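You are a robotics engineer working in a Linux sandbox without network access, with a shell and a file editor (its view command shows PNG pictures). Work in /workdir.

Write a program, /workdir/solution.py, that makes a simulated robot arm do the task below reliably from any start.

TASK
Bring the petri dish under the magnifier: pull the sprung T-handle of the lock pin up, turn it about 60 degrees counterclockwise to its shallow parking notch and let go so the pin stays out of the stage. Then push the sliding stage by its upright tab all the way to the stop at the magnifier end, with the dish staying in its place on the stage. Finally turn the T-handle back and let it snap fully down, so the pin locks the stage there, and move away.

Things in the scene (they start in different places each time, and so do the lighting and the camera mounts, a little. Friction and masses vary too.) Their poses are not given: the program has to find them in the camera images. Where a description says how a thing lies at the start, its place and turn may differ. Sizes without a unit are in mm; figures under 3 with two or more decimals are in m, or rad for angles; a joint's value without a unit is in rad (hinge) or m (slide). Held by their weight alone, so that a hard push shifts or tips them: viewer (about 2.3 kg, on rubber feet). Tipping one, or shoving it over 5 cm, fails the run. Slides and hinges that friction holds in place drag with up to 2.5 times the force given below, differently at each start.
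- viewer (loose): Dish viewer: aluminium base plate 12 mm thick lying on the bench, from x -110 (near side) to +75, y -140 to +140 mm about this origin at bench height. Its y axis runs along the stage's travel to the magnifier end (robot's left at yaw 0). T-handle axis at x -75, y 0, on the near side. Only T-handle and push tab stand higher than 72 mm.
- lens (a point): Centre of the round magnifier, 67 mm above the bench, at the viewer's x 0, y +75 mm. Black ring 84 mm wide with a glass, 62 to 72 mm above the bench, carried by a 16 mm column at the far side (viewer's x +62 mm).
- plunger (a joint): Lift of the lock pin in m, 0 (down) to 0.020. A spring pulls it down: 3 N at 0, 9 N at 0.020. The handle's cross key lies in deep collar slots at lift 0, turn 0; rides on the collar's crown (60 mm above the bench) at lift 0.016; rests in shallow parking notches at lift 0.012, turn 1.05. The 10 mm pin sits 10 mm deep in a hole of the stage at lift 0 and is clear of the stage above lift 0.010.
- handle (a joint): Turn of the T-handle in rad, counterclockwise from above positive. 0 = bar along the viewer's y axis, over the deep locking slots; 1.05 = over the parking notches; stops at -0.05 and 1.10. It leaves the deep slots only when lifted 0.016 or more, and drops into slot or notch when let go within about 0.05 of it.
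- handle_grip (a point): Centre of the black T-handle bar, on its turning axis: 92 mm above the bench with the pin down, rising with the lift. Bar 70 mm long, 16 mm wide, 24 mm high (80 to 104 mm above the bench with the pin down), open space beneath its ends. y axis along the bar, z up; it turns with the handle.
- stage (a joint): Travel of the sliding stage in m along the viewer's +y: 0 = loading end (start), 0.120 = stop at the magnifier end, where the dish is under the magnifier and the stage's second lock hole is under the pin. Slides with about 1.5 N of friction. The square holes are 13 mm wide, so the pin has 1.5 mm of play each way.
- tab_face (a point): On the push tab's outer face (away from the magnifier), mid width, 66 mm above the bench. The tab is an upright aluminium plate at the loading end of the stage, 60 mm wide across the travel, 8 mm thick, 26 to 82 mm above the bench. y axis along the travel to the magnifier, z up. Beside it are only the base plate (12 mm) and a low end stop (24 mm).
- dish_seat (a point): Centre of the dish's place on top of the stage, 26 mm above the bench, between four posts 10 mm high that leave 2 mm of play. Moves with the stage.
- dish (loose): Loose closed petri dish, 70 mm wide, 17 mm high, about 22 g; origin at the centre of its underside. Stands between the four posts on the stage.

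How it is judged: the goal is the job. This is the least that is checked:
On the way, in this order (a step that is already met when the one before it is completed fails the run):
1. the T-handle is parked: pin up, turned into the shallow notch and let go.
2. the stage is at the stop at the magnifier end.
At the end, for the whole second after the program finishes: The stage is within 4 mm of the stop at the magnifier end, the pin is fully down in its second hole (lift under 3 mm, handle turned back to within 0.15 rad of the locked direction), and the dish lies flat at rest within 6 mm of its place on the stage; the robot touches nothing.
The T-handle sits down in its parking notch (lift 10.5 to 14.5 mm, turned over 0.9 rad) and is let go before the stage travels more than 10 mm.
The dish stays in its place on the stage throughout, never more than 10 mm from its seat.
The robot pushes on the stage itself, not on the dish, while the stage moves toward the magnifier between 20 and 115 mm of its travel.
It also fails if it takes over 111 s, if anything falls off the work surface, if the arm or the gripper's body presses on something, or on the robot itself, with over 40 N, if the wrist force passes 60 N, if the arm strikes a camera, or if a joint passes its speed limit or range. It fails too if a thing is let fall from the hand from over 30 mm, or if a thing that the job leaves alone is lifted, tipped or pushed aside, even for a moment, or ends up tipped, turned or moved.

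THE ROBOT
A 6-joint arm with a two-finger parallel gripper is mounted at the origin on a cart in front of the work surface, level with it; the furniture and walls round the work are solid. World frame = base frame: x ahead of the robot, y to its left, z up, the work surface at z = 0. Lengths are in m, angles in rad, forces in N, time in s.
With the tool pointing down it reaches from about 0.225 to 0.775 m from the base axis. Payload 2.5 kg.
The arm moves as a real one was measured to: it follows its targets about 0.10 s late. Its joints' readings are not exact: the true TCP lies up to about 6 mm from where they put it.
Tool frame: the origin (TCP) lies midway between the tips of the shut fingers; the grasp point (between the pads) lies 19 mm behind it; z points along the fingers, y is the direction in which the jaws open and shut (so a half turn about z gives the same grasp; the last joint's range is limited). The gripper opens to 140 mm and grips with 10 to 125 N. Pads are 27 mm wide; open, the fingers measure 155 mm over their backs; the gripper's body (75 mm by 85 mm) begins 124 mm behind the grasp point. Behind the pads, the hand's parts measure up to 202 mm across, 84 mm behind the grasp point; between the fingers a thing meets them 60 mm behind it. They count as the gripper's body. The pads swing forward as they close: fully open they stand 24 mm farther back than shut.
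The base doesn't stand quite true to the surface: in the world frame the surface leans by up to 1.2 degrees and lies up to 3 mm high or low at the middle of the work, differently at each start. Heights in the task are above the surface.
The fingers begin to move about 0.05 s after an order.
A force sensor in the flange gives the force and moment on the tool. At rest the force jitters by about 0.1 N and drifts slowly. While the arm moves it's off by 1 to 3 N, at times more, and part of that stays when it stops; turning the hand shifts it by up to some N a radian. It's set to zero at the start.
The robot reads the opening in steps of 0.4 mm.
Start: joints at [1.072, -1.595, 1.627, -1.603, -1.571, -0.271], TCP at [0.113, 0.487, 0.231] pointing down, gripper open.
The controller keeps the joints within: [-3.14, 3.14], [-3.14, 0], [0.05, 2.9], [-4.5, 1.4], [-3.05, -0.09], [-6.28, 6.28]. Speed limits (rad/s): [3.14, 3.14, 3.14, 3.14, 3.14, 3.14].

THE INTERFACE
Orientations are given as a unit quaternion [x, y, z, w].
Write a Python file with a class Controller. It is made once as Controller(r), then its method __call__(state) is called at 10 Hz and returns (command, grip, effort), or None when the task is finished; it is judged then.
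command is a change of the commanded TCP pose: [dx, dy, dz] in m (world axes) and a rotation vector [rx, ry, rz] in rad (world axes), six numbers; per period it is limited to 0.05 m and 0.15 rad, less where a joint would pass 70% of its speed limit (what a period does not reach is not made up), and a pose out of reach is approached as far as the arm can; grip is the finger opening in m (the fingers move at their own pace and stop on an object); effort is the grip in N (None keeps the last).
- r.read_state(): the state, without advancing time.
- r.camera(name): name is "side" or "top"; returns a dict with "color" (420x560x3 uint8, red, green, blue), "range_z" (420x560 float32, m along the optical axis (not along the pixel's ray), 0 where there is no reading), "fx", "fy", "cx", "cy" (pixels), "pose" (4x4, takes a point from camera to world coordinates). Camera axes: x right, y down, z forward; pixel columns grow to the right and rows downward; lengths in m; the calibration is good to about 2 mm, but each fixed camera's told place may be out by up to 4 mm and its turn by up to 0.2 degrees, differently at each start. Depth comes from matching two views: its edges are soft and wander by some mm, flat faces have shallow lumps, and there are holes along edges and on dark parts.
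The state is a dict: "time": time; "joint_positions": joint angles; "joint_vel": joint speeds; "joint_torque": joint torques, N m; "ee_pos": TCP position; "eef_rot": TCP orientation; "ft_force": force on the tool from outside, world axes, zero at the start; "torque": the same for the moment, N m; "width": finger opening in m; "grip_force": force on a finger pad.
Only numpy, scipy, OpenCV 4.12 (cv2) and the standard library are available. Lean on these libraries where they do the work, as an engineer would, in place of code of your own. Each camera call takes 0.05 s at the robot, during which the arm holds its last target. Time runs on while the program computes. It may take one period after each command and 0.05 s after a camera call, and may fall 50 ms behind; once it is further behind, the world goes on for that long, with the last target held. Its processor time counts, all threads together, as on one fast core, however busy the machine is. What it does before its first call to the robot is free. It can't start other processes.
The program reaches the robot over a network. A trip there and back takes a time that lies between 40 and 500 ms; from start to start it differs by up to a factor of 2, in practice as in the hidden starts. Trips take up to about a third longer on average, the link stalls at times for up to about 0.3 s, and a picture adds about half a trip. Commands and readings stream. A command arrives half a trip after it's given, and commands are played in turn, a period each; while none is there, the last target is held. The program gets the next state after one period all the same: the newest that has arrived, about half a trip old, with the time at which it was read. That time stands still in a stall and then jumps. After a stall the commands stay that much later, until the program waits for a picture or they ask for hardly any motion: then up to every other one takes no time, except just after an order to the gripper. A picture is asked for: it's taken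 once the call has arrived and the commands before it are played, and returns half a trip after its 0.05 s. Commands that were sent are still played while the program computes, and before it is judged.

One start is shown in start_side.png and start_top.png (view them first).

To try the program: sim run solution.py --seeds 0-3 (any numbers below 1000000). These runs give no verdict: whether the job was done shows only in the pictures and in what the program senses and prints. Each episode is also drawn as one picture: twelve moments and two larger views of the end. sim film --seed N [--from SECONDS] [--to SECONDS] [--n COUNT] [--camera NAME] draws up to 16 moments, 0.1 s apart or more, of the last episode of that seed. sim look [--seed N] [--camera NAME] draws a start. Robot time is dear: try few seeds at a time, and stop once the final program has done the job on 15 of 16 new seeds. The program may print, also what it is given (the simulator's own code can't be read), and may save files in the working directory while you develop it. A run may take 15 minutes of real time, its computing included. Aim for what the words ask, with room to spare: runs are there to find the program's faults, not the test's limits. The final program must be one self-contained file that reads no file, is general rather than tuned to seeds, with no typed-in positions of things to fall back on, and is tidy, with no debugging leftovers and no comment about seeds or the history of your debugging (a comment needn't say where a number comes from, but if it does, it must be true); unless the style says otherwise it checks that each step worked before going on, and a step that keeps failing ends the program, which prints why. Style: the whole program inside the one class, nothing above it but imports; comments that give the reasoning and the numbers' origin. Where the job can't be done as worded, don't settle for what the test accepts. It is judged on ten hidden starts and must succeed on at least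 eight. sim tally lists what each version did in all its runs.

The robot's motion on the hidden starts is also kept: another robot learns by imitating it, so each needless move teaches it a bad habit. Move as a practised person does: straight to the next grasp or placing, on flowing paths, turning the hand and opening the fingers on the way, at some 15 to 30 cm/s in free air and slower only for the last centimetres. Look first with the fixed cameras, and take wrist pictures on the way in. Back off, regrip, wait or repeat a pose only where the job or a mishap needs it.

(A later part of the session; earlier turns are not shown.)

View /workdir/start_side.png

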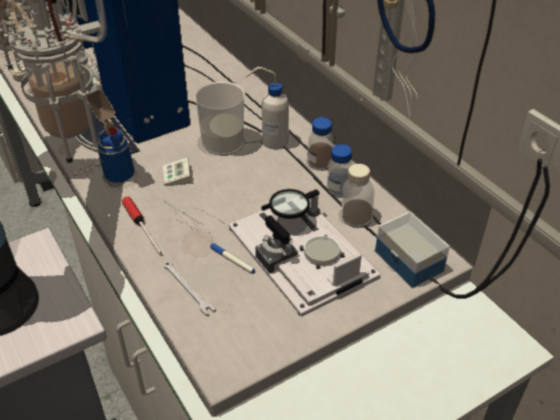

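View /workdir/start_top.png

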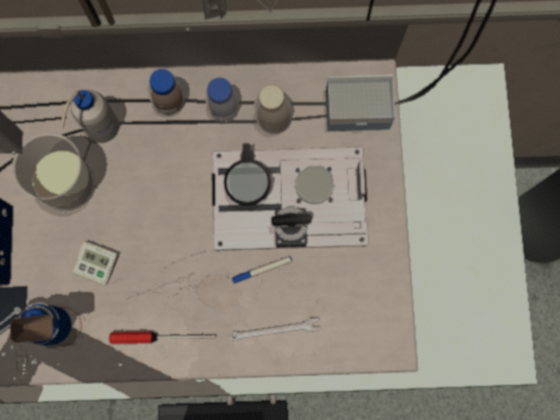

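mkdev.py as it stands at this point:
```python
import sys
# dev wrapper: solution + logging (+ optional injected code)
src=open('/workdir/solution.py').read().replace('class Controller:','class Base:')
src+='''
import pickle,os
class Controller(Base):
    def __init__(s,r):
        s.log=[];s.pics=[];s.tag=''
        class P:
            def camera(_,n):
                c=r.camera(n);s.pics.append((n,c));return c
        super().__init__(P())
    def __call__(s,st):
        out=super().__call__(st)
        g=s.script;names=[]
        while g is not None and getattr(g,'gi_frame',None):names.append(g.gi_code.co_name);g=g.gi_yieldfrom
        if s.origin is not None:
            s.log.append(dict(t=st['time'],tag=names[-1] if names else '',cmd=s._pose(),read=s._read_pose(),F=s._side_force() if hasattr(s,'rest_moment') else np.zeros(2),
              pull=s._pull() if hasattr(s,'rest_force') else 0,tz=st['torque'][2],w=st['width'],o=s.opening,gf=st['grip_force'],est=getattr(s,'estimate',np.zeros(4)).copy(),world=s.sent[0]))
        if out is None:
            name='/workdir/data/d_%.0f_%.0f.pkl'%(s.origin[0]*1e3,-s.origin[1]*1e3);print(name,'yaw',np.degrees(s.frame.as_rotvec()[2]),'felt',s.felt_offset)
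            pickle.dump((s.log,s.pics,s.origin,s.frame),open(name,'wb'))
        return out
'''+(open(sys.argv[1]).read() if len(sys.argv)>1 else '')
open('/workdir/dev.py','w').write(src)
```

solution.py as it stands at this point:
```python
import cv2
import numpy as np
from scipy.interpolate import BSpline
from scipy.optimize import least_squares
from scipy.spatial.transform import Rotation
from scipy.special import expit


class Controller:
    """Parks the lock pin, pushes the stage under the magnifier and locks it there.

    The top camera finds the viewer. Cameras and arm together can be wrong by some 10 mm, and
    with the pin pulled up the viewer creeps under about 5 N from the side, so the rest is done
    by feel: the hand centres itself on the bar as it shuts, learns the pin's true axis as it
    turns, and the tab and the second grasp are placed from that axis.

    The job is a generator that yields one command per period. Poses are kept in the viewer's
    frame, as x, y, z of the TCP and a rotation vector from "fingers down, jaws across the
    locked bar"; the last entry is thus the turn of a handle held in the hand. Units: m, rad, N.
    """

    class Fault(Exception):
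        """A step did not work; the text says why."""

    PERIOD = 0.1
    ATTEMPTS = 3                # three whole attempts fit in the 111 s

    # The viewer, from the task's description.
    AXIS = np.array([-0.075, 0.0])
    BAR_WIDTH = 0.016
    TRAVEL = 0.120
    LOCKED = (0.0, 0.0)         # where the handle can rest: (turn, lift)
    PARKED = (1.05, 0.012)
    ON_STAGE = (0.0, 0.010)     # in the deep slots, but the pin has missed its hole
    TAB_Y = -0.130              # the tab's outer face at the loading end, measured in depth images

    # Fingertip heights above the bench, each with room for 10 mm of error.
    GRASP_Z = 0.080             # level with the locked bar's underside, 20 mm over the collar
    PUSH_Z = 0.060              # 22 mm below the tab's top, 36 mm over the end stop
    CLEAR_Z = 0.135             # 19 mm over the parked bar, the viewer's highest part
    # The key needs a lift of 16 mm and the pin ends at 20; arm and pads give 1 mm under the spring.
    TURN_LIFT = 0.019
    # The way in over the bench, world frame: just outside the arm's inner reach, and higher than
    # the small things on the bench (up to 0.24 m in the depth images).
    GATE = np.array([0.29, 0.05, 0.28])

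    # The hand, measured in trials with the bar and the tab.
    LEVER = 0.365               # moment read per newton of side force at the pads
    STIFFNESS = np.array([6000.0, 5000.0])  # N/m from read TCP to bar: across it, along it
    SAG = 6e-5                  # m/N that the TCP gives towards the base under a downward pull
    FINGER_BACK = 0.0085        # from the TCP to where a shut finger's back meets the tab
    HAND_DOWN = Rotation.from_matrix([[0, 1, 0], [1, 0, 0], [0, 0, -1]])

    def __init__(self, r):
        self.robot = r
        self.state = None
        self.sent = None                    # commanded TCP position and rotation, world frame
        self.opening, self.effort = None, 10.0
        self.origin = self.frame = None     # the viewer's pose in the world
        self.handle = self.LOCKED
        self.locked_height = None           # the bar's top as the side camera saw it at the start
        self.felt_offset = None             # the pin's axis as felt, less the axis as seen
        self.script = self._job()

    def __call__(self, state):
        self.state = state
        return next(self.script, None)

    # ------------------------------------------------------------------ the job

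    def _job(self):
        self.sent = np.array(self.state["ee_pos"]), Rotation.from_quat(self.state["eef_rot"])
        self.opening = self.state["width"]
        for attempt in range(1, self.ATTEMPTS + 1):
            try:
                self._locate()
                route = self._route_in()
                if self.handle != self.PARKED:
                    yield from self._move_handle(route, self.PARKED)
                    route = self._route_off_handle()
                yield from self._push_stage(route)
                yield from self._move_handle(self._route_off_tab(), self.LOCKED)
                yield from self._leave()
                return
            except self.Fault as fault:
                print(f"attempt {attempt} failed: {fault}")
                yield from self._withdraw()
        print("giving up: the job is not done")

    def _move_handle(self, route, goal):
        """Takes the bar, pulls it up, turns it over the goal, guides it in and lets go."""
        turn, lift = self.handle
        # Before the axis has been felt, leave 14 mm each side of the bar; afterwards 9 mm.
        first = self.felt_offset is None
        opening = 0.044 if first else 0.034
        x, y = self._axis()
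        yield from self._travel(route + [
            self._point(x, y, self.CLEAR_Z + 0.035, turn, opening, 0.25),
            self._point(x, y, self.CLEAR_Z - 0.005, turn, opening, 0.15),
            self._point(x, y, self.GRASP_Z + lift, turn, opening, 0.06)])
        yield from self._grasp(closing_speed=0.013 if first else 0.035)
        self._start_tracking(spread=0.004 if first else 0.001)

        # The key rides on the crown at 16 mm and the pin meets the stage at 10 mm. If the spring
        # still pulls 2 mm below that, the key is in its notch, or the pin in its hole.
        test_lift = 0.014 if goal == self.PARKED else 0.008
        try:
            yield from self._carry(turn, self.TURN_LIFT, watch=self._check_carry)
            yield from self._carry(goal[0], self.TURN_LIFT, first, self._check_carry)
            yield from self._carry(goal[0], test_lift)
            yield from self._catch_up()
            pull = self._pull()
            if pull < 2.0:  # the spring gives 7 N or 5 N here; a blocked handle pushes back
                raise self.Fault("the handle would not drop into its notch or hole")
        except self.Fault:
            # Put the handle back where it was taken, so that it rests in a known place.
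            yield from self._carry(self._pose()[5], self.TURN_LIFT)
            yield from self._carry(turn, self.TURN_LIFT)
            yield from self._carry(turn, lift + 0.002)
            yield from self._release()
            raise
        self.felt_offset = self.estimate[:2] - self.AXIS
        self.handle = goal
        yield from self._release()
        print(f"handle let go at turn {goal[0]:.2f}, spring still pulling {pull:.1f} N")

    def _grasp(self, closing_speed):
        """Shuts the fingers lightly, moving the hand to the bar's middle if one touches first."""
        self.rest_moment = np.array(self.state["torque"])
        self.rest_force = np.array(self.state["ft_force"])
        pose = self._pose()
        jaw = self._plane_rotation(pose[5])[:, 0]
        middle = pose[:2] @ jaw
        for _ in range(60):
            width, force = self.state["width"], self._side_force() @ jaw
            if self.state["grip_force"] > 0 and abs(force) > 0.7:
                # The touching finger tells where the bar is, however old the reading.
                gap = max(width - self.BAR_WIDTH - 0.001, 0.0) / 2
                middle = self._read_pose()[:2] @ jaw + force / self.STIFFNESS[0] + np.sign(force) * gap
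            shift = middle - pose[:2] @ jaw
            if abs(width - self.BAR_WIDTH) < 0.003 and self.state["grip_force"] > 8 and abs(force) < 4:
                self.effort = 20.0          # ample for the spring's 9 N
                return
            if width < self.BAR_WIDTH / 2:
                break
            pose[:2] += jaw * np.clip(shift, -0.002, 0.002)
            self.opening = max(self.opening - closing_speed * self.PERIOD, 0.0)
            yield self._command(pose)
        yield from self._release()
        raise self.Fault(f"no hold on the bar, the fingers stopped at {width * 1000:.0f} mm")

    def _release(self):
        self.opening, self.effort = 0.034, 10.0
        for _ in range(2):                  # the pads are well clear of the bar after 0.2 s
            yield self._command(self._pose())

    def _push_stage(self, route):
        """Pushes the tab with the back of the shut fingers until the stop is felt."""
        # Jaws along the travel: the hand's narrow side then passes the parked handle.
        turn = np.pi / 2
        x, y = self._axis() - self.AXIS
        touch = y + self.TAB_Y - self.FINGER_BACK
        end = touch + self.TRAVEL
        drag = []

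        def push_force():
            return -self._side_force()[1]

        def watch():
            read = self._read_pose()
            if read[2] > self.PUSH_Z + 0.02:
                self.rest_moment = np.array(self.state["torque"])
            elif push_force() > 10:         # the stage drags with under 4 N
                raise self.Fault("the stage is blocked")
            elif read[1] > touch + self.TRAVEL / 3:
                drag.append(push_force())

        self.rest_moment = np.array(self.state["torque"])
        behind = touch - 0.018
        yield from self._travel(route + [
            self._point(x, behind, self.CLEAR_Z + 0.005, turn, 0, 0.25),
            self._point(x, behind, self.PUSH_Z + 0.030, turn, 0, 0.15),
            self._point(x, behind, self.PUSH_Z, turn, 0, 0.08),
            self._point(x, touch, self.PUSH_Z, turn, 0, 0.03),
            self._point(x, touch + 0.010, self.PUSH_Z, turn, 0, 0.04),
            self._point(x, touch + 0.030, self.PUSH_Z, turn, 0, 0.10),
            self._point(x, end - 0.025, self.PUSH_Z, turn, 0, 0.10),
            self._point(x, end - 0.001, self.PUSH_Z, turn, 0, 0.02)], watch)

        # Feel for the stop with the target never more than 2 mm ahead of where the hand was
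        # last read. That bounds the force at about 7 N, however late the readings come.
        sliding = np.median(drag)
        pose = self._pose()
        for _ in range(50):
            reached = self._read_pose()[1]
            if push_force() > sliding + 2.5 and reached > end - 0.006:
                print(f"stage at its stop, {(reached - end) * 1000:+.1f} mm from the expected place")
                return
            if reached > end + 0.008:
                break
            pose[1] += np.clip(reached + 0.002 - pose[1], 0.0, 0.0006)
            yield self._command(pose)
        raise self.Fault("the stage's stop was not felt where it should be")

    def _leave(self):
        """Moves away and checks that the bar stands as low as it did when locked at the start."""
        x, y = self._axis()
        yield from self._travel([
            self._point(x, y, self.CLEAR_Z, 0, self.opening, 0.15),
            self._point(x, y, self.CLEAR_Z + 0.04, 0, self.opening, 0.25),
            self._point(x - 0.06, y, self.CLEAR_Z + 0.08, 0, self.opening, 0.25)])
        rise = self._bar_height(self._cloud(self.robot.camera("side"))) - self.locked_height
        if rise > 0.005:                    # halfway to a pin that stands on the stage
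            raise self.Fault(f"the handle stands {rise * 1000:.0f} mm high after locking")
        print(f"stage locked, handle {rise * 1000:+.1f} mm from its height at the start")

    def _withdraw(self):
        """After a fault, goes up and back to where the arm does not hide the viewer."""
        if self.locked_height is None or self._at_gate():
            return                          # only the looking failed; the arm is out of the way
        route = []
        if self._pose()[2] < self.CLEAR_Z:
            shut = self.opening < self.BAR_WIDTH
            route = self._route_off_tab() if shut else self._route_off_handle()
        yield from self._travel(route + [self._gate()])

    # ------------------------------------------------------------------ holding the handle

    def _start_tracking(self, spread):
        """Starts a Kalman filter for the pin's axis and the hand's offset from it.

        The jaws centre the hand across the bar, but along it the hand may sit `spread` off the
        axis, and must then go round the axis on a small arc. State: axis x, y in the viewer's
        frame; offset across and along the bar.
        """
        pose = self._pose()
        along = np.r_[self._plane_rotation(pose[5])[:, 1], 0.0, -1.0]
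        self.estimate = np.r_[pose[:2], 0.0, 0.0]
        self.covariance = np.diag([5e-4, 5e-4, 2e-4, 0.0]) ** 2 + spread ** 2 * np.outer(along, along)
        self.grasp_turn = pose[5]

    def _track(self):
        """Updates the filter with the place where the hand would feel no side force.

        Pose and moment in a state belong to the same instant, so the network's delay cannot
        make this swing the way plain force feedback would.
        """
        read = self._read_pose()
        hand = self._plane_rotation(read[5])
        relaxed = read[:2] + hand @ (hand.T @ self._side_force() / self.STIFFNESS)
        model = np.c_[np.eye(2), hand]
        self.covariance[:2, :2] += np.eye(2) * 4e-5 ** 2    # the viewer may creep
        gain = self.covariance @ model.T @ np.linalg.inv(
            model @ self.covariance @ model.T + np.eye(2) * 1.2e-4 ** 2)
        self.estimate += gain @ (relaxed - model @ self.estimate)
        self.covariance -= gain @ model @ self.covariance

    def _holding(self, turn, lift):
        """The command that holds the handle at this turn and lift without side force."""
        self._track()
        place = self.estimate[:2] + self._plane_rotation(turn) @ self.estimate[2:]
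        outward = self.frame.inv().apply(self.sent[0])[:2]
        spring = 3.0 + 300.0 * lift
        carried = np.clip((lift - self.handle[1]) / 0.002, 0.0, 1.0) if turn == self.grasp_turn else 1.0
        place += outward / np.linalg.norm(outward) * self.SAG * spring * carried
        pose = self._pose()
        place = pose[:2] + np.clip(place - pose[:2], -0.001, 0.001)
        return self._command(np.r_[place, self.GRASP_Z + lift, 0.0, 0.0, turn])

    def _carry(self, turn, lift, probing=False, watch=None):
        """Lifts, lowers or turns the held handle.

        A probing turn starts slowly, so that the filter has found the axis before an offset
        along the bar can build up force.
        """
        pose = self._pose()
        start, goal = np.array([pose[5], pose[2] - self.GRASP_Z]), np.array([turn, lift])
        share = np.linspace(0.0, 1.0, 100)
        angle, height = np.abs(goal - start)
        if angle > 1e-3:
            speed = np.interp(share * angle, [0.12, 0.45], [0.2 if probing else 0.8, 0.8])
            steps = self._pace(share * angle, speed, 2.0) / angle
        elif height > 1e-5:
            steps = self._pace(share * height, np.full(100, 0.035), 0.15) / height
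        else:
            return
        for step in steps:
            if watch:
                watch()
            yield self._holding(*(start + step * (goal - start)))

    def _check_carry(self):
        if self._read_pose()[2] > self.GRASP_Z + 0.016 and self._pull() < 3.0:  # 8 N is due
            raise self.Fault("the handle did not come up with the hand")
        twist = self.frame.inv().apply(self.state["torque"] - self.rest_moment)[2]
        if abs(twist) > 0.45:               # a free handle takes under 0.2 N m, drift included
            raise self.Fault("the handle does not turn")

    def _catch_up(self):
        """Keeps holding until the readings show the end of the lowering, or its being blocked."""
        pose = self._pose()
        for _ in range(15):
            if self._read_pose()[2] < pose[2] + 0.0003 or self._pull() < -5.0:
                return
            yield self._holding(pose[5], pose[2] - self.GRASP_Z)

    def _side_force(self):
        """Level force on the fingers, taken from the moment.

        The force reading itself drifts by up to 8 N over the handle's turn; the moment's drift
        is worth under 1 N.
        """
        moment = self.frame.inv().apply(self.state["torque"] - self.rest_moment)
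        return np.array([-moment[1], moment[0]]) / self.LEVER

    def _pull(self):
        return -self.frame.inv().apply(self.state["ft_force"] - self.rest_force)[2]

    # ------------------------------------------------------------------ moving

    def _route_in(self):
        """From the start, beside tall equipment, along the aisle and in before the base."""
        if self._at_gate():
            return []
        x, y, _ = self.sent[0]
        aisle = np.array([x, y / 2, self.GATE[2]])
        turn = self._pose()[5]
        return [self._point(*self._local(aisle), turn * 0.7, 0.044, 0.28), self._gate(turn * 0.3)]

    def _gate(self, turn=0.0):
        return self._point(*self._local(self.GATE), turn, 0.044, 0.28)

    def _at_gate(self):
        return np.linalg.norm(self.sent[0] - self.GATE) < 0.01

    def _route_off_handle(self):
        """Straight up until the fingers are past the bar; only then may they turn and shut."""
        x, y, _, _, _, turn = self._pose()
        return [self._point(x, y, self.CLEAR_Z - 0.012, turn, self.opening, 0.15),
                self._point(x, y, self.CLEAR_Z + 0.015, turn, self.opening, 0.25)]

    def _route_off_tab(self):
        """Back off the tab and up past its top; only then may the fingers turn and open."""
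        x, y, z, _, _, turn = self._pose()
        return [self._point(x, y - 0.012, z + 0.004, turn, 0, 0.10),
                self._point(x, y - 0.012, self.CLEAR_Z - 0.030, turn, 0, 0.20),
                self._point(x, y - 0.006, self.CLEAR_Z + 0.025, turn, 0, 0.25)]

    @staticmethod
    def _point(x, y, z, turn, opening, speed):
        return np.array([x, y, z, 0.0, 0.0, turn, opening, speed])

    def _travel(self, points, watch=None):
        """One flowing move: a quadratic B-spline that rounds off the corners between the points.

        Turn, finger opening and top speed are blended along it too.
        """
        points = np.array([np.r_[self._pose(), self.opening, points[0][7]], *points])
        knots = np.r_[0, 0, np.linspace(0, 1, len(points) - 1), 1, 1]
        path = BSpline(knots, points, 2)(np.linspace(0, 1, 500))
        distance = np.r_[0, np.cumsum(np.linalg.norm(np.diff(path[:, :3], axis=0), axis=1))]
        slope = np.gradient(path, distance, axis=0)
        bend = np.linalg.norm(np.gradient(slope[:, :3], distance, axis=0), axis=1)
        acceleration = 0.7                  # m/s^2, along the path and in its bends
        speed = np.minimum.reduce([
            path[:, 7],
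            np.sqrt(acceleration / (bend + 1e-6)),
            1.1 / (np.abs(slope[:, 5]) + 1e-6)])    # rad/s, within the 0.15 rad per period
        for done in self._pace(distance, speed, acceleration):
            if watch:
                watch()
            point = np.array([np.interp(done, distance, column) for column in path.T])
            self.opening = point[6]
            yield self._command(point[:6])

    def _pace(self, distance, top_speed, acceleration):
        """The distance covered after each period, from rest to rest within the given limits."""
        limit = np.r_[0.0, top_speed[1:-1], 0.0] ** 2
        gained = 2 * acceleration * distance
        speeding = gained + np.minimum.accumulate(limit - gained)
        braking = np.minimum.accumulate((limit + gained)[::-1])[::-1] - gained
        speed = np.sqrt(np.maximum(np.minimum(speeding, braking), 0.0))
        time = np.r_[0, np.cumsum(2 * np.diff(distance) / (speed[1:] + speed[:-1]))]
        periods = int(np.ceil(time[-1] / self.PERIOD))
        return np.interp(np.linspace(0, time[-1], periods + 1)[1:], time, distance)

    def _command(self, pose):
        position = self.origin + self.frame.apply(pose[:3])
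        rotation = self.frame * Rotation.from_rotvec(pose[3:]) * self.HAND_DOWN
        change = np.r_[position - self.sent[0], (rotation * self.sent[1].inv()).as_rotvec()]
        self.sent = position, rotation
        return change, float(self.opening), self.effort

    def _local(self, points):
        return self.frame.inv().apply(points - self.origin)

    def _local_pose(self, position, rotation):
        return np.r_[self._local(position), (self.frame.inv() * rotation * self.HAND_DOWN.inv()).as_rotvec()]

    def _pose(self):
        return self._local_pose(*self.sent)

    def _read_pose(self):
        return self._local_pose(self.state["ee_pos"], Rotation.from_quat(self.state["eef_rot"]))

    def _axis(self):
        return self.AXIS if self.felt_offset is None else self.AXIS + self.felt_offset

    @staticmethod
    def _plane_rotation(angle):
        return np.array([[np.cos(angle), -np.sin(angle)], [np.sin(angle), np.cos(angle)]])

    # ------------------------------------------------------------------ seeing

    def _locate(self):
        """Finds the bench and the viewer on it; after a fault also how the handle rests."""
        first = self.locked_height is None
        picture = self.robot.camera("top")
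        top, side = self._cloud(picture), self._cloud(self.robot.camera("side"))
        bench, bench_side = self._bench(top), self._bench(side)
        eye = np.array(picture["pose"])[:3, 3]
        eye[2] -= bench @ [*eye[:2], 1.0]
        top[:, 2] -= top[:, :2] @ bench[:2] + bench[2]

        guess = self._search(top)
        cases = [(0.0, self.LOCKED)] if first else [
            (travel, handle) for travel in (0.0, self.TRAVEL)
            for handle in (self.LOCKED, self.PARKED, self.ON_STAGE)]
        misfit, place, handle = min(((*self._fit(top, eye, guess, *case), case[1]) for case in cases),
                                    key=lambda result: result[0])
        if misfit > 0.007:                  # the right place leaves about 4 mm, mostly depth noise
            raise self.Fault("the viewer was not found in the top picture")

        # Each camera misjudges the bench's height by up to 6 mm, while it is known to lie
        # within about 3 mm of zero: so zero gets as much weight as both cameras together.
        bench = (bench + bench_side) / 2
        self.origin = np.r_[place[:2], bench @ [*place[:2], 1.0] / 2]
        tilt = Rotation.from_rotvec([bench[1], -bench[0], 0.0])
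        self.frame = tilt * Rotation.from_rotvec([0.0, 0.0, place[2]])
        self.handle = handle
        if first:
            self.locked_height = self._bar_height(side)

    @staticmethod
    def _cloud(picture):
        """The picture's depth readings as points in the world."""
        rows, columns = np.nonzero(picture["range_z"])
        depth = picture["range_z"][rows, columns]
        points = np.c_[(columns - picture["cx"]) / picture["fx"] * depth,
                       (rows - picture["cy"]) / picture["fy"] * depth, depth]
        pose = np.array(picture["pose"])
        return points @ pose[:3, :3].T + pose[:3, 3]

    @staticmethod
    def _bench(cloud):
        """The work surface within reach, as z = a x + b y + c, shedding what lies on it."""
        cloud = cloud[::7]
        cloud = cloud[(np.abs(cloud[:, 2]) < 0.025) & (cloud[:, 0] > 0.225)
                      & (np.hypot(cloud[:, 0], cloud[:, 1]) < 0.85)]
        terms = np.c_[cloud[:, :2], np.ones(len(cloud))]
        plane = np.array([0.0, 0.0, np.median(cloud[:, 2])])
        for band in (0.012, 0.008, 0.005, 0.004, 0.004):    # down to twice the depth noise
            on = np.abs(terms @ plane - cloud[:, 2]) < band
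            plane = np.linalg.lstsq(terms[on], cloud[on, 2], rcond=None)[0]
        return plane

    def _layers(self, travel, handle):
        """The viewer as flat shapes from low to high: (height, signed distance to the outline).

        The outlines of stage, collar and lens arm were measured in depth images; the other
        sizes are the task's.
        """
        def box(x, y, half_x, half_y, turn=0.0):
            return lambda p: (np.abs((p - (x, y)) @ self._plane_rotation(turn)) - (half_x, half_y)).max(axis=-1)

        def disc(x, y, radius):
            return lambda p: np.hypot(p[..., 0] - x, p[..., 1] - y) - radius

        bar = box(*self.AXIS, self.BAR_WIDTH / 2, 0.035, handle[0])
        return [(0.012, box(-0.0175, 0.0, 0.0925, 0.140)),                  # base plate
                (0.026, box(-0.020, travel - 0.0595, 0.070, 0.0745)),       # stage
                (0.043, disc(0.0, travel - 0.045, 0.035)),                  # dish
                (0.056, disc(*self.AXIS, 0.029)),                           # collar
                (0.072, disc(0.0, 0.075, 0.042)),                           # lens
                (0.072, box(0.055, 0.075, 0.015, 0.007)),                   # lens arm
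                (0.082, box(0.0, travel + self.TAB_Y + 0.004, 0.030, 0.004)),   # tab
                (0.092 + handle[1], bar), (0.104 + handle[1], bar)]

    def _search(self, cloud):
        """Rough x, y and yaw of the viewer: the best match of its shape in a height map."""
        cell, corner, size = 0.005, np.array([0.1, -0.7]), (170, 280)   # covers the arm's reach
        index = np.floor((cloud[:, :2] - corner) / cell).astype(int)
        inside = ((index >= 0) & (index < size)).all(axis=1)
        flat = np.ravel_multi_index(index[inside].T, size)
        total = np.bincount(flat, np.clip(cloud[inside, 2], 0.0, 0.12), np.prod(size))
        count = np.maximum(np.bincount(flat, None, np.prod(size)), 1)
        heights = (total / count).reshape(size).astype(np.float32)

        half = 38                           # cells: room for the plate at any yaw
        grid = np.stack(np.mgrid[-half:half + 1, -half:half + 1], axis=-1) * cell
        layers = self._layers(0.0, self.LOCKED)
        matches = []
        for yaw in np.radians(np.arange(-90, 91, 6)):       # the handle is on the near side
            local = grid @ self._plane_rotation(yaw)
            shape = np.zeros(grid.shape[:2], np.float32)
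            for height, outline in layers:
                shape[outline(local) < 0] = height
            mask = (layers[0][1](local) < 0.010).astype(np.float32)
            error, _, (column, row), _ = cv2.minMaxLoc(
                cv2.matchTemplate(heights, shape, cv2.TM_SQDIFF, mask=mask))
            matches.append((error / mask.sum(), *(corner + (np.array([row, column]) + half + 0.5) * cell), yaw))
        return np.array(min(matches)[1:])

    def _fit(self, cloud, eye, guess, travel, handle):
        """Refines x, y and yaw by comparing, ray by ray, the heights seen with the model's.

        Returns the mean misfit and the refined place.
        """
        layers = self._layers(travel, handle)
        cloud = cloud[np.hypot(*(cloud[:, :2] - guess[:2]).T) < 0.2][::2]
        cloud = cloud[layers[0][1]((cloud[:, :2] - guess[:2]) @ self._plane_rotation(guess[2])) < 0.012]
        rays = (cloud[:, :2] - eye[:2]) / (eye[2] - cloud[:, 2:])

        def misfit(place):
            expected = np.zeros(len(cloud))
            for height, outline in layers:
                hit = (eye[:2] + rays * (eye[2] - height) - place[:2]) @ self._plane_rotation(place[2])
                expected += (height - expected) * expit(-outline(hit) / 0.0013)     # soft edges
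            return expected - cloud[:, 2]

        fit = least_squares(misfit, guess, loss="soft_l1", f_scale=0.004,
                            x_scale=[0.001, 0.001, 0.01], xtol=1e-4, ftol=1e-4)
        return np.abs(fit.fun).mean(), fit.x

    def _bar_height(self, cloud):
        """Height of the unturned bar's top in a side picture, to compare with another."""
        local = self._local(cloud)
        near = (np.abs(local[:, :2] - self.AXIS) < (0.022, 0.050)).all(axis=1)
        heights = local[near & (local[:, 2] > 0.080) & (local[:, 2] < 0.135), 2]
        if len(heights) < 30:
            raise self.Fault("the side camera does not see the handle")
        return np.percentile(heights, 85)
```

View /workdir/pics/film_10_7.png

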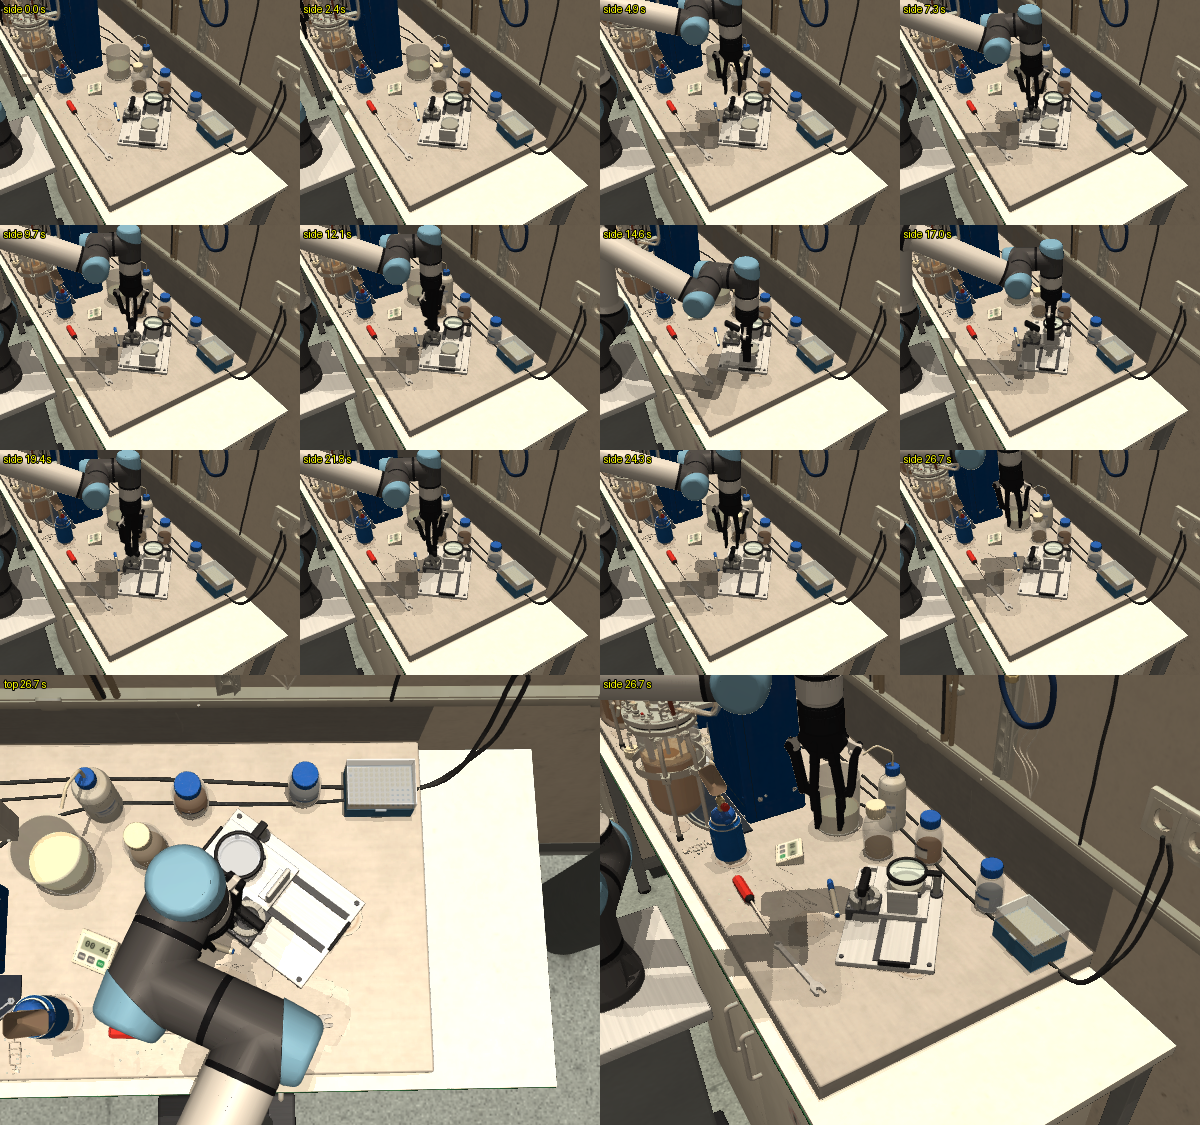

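```bash
cd /workdir; python3 - <<'E'
s=open('solution.py').read()
def rep(a,b):
    global s
    assert s.count(a)==1,a
    s=s.replace(a,b)
rep('''        # Before the axis has been felt, leave 14 mm each side of the bar; afterwards 9 mm.
        first = self.felt_offset is None
        opening = 0.044 if first else 0.034
''','''        # Until the axis has been felt, the tips pass the bar's top with about 14 mm to each side.
        first = self.felt_offset is None
        wide, narrow = (self.WIDE, 0.036) if first else (self.AJAR, 0.028)
''')
rep("self.CLEAR_Z + 0.035, turn, opening, 0.25","self.CLEAR_Z + 0.035, turn, wide, 0.25")
rep("self.CLEAR_Z - 0.005, turn, opening, 0.15","self.CLEAR_Z - 0.010, turn, wide, 0.15")
rep("self.GRASP_Z + lift, turn, opening, 0.06","self.GRASP_Z + lift, turn, narrow, 0.06")
rep("self.opening, self.effort = 0.034, 10.0","self.opening, self.effort = self.AJAR, 10.0")
s=s.replace("0.044, 0.28)","self.WIDE, 0.28)")
rep('''    # The way in over''','''    WIDE, AJAR = 0.050, 0.034   # finger openings round a bar that was only seen, or already felt
    # The way in over''')
rep('''        self.rest_force = np.array(self.state["ft_force"])
        pose = self._pose()
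''','''        self.rest_force = np.array(self.state["ft_force"])
        pose = self._pose()
''')
rep('''            if self.state["grip_force"] > 0 and abs(force) > 0.7:
''','''            if self.state["grip_force"] == 0:
                self.rest_force = np.array(self.state["ft_force"])  # truest once the arm is still
            elif abs(force) > 0.7:
''')
rep("if pull < 2.0:  # the spring gives 7 N or 5 N here; a blocked handle pushes back","if pull < 1.0:  # the spring gives 7 N or 5 N here; a blocked handle pushes back")
rep("self._point(x, end - 0.001, self.PUSH_Z, turn, 0, 0.02)","self._point(x, end + 0.0005, self.PUSH_Z, turn, 0, 0.015)")
rep('''        # Feel for the stop with the target never more than 2 mm ahead of where the hand was
        # last read. That bounds the force at about 7 N, however late the readings come.
''','''        # That should just have reached the stop. If not, feel on with the target at most 1.5 mm
        # ahead of where the hand was last read, so that late readings cannot cause a hard push.
''')
rep("sliding + 2.5","sliding + 1.5")
rep("reached + 0.002 - pose[1]","reached + 0.0015 - pose[1]")
open('solution.py','w').write(s)
E
cat > summ.py <<'E'
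import pickle,sys,numpy as np
np.set_printoptions(precision=1,suppress=True,linewidth=200,floatmode='fixed')
for f in sys.argv[1:]:
    log=pickle.load(open(f,'rb'))[0];print(f)
    seg=[]
    for l in log:
        t={'_catch_up':'_carry','_release':'_carry'}.get(l['tag'],l['tag'])
        if not seg or seg[-1][0]!=t:seg.append((t,[]))
        seg[-1][1].append(l)
    for k,(t,L) in enumerate(seg):
        F=np.array([l['F'] for l in L])
        if t=='_grasp':print('  grasp n',len(L),'F %.1f'%np.linalg.norm(F,axis=1).max())
        if t=='_carry':
            m=np.array([l['pull']>4 for l in L]);print('  carry n',len(L),'Flifted %.1f'%np.linalg.norm(F[m],axis=1).max(),'pull %.1f..%.1f'%(min(l['pull'] for l in L),max(l['pull'] for l in L)),'dtz %.2f'%max(abs(l['tz']-L[0]['tz']) for l in L),'est',L[0]['est']*1e3,L[-1]['est']*1e3)
        if t=='_push_stage':print('  creep n',len(L),'Fy',-np.array([l['F'][1] for l in (L+seg[k+1][1][:7])]))
E
rm data/d_*; python3 mkdev.py; sim run dev.py --seeds 1-4 | grep -v drawn; python3 summ.py data/d_*
```

```text
seed 1: ran (24.48 s, 0.24 s of it while the program computed)
  peaks (forces smoothed over 0.04 s; joint_speed as a share of its limit): {'wrist_N': 9.43, 'joint_speed': 0.4}
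  printed:
    handle let go at turn 1.05, spring still pulling 8.3 N
    stage at its stop, +0.4 mm from the expected place
    handle let go at turn 0.00, spring still pulling 6.3 N
    stage locked, handle +0.6 mm from its height at the start
    /workdir/data/d_584_37.pkl yaw -2.934164369016715 felt [ 0.00054786 -0.00041265]
seed 2: ran (24.83 s, 0.23 s of it while the program computed)
  peaks (forces smoothed over 0.04 s; joint_speed as a share of its limit): {'wrist_N': 9.51, 'joint_speed': 0.4}
  printed:
    handle let go at turn 1.05, spring still pulling 8.3 N
    stage at its stop, +0.6 mm from the expected place
    handle let go at turn 0.00, spring still pulling 6.5 N
    stage locked, handle -1.2 mm from its height at the start
    /workdir/data/d_517_215.pkl yaw -30.183108754652103 felt [-0.00487217  0.00161618]
seed 3: ran (25.16 s, 0.24 s of it while the program computed)
  peaks (forces smoothed over 0.04 s; joint_speed as a share of its limit): {'wrist_N': 9.61, 'joint_speed': 0.4}
  printed:
    handle let go at turn 1.05, spring still pulling 8.2 N
    stage at its stop, -0.1 mm from the expected place
    handle let go at turn 0.00, spring still pulling 6.3 N
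    stage locked, handle +0.8 mm from its height at the start
    /workdir/data/d_574_216.pkl yaw -23.646959217401793 felt [-0.00175064  0.00679222]
seed 4: ran (24.58 s, 0.23 s of it while the program computed)
  peaks (forces smoothed over 0.04 s; joint_speed as a share of its limit): {'wrist_N': 9.55, 'joint_speed': 0.4}
  printed:
    handle let go at turn 1.05, spring still pulling 8.0 N
    stage at its stop, +0.7 mm from the expected place
    handle let go at turn 0.00, spring still pulling 6.5 N
    stage locked, handle +0.3 mm from its height at the start
    /workdir/data/d_496_79.pkl yaw -4.184731134601454 felt [0.00154526 0.00252994]
4 run
data/d_496_79.pkl
  grasp n 20 F 3.0
  carry n 42 Flifted 1.8 pull -3.5..10.5 dtz 0.12 est [-74.0  -0.4   0.0   0.0] [-73.3   2.4  -0.1  -2.9]
  creep n 8 Fy [ 2.8  2.7  2.6  2.7  2.7  2.7  2.8  2.8  5.8  6.2  6.5  6.6 -0.3  0.1  0.2]
  grasp n 7 F 0.0
  carry n 34 Flifted 1.2 pull -1.8..10.6 dtz 0.09 est [-73.3   2.4  -0.0  -0.0] [-73.5   2.5   0.0  -0.3]
data/d_517_215.pkl
  grasp n 21 F 5.1
  carry n 42 Flifted 1.5 pull -3.2..11.0 dtz 0.11 est [-79.5   0.3  -0.0   0.0] [-79.8   1.9   0.3  -1.4]
  creep n 7 Fy [ 2.5  2.6  2.5  2.4  2.5  2.6  2.7  4.8  6.0  6.4  4.5 -0.1  0.2  0.2]
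  grasp n 7 F 0.1
  carry n 34 Flifted 1.6 pull -1.3..11.4 dtz 0.04 est [-79.9   1.8  -0.0   0.0] [-79.9   1.6   0.1  -0.2]
data/d_574_216.pkl
  grasp n 21 F 4.9
  carry n 41 Flifted 2.3 pull -4.5..10.5 dtz 0.18 est [-76.2   0.2  -0.0   0.0] [-76.6   7.1   0.2  -6.9]
  creep n 8 Fy [ 2.3  3.0  2.8  2.7  2.7  4.2  4.3  4.2  5.4  6.8  7.3  7.3  0.5 -0.1  0.1]
  grasp n 7 F 0.1
  carry n 34 Flifted 1.6 pull -1.5..10.7 dtz 0.04 est [-76.8   6.9  -0.0  -0.0] [-76.8   6.8   0.1  -0.3]
data/d_584_37.pkl
  grasp n 19 F 1.1
  carry n 41 Flifted 1.2 pull -1.3..10.5 dtz 0.18 est [-74.6  -0.1   0.0  -0.0] [-74.3  -0.4   0.0   0.2]
  creep n 8 Fy [ 3.0  3.1  3.0  3.0  3.1  3.1  3.1  4.4  6.3  6.7  6.9  6.5 -0.4  0.1  0.2]
  grasp n 7 F 0.1
  carry n 34 Flifted 1.3 pull -1.1..10.4 dtz 0.13 est [-74.4  -0.5  -0.0  -0.0] [-74.5  -0.4   0.1  -0.3]
```

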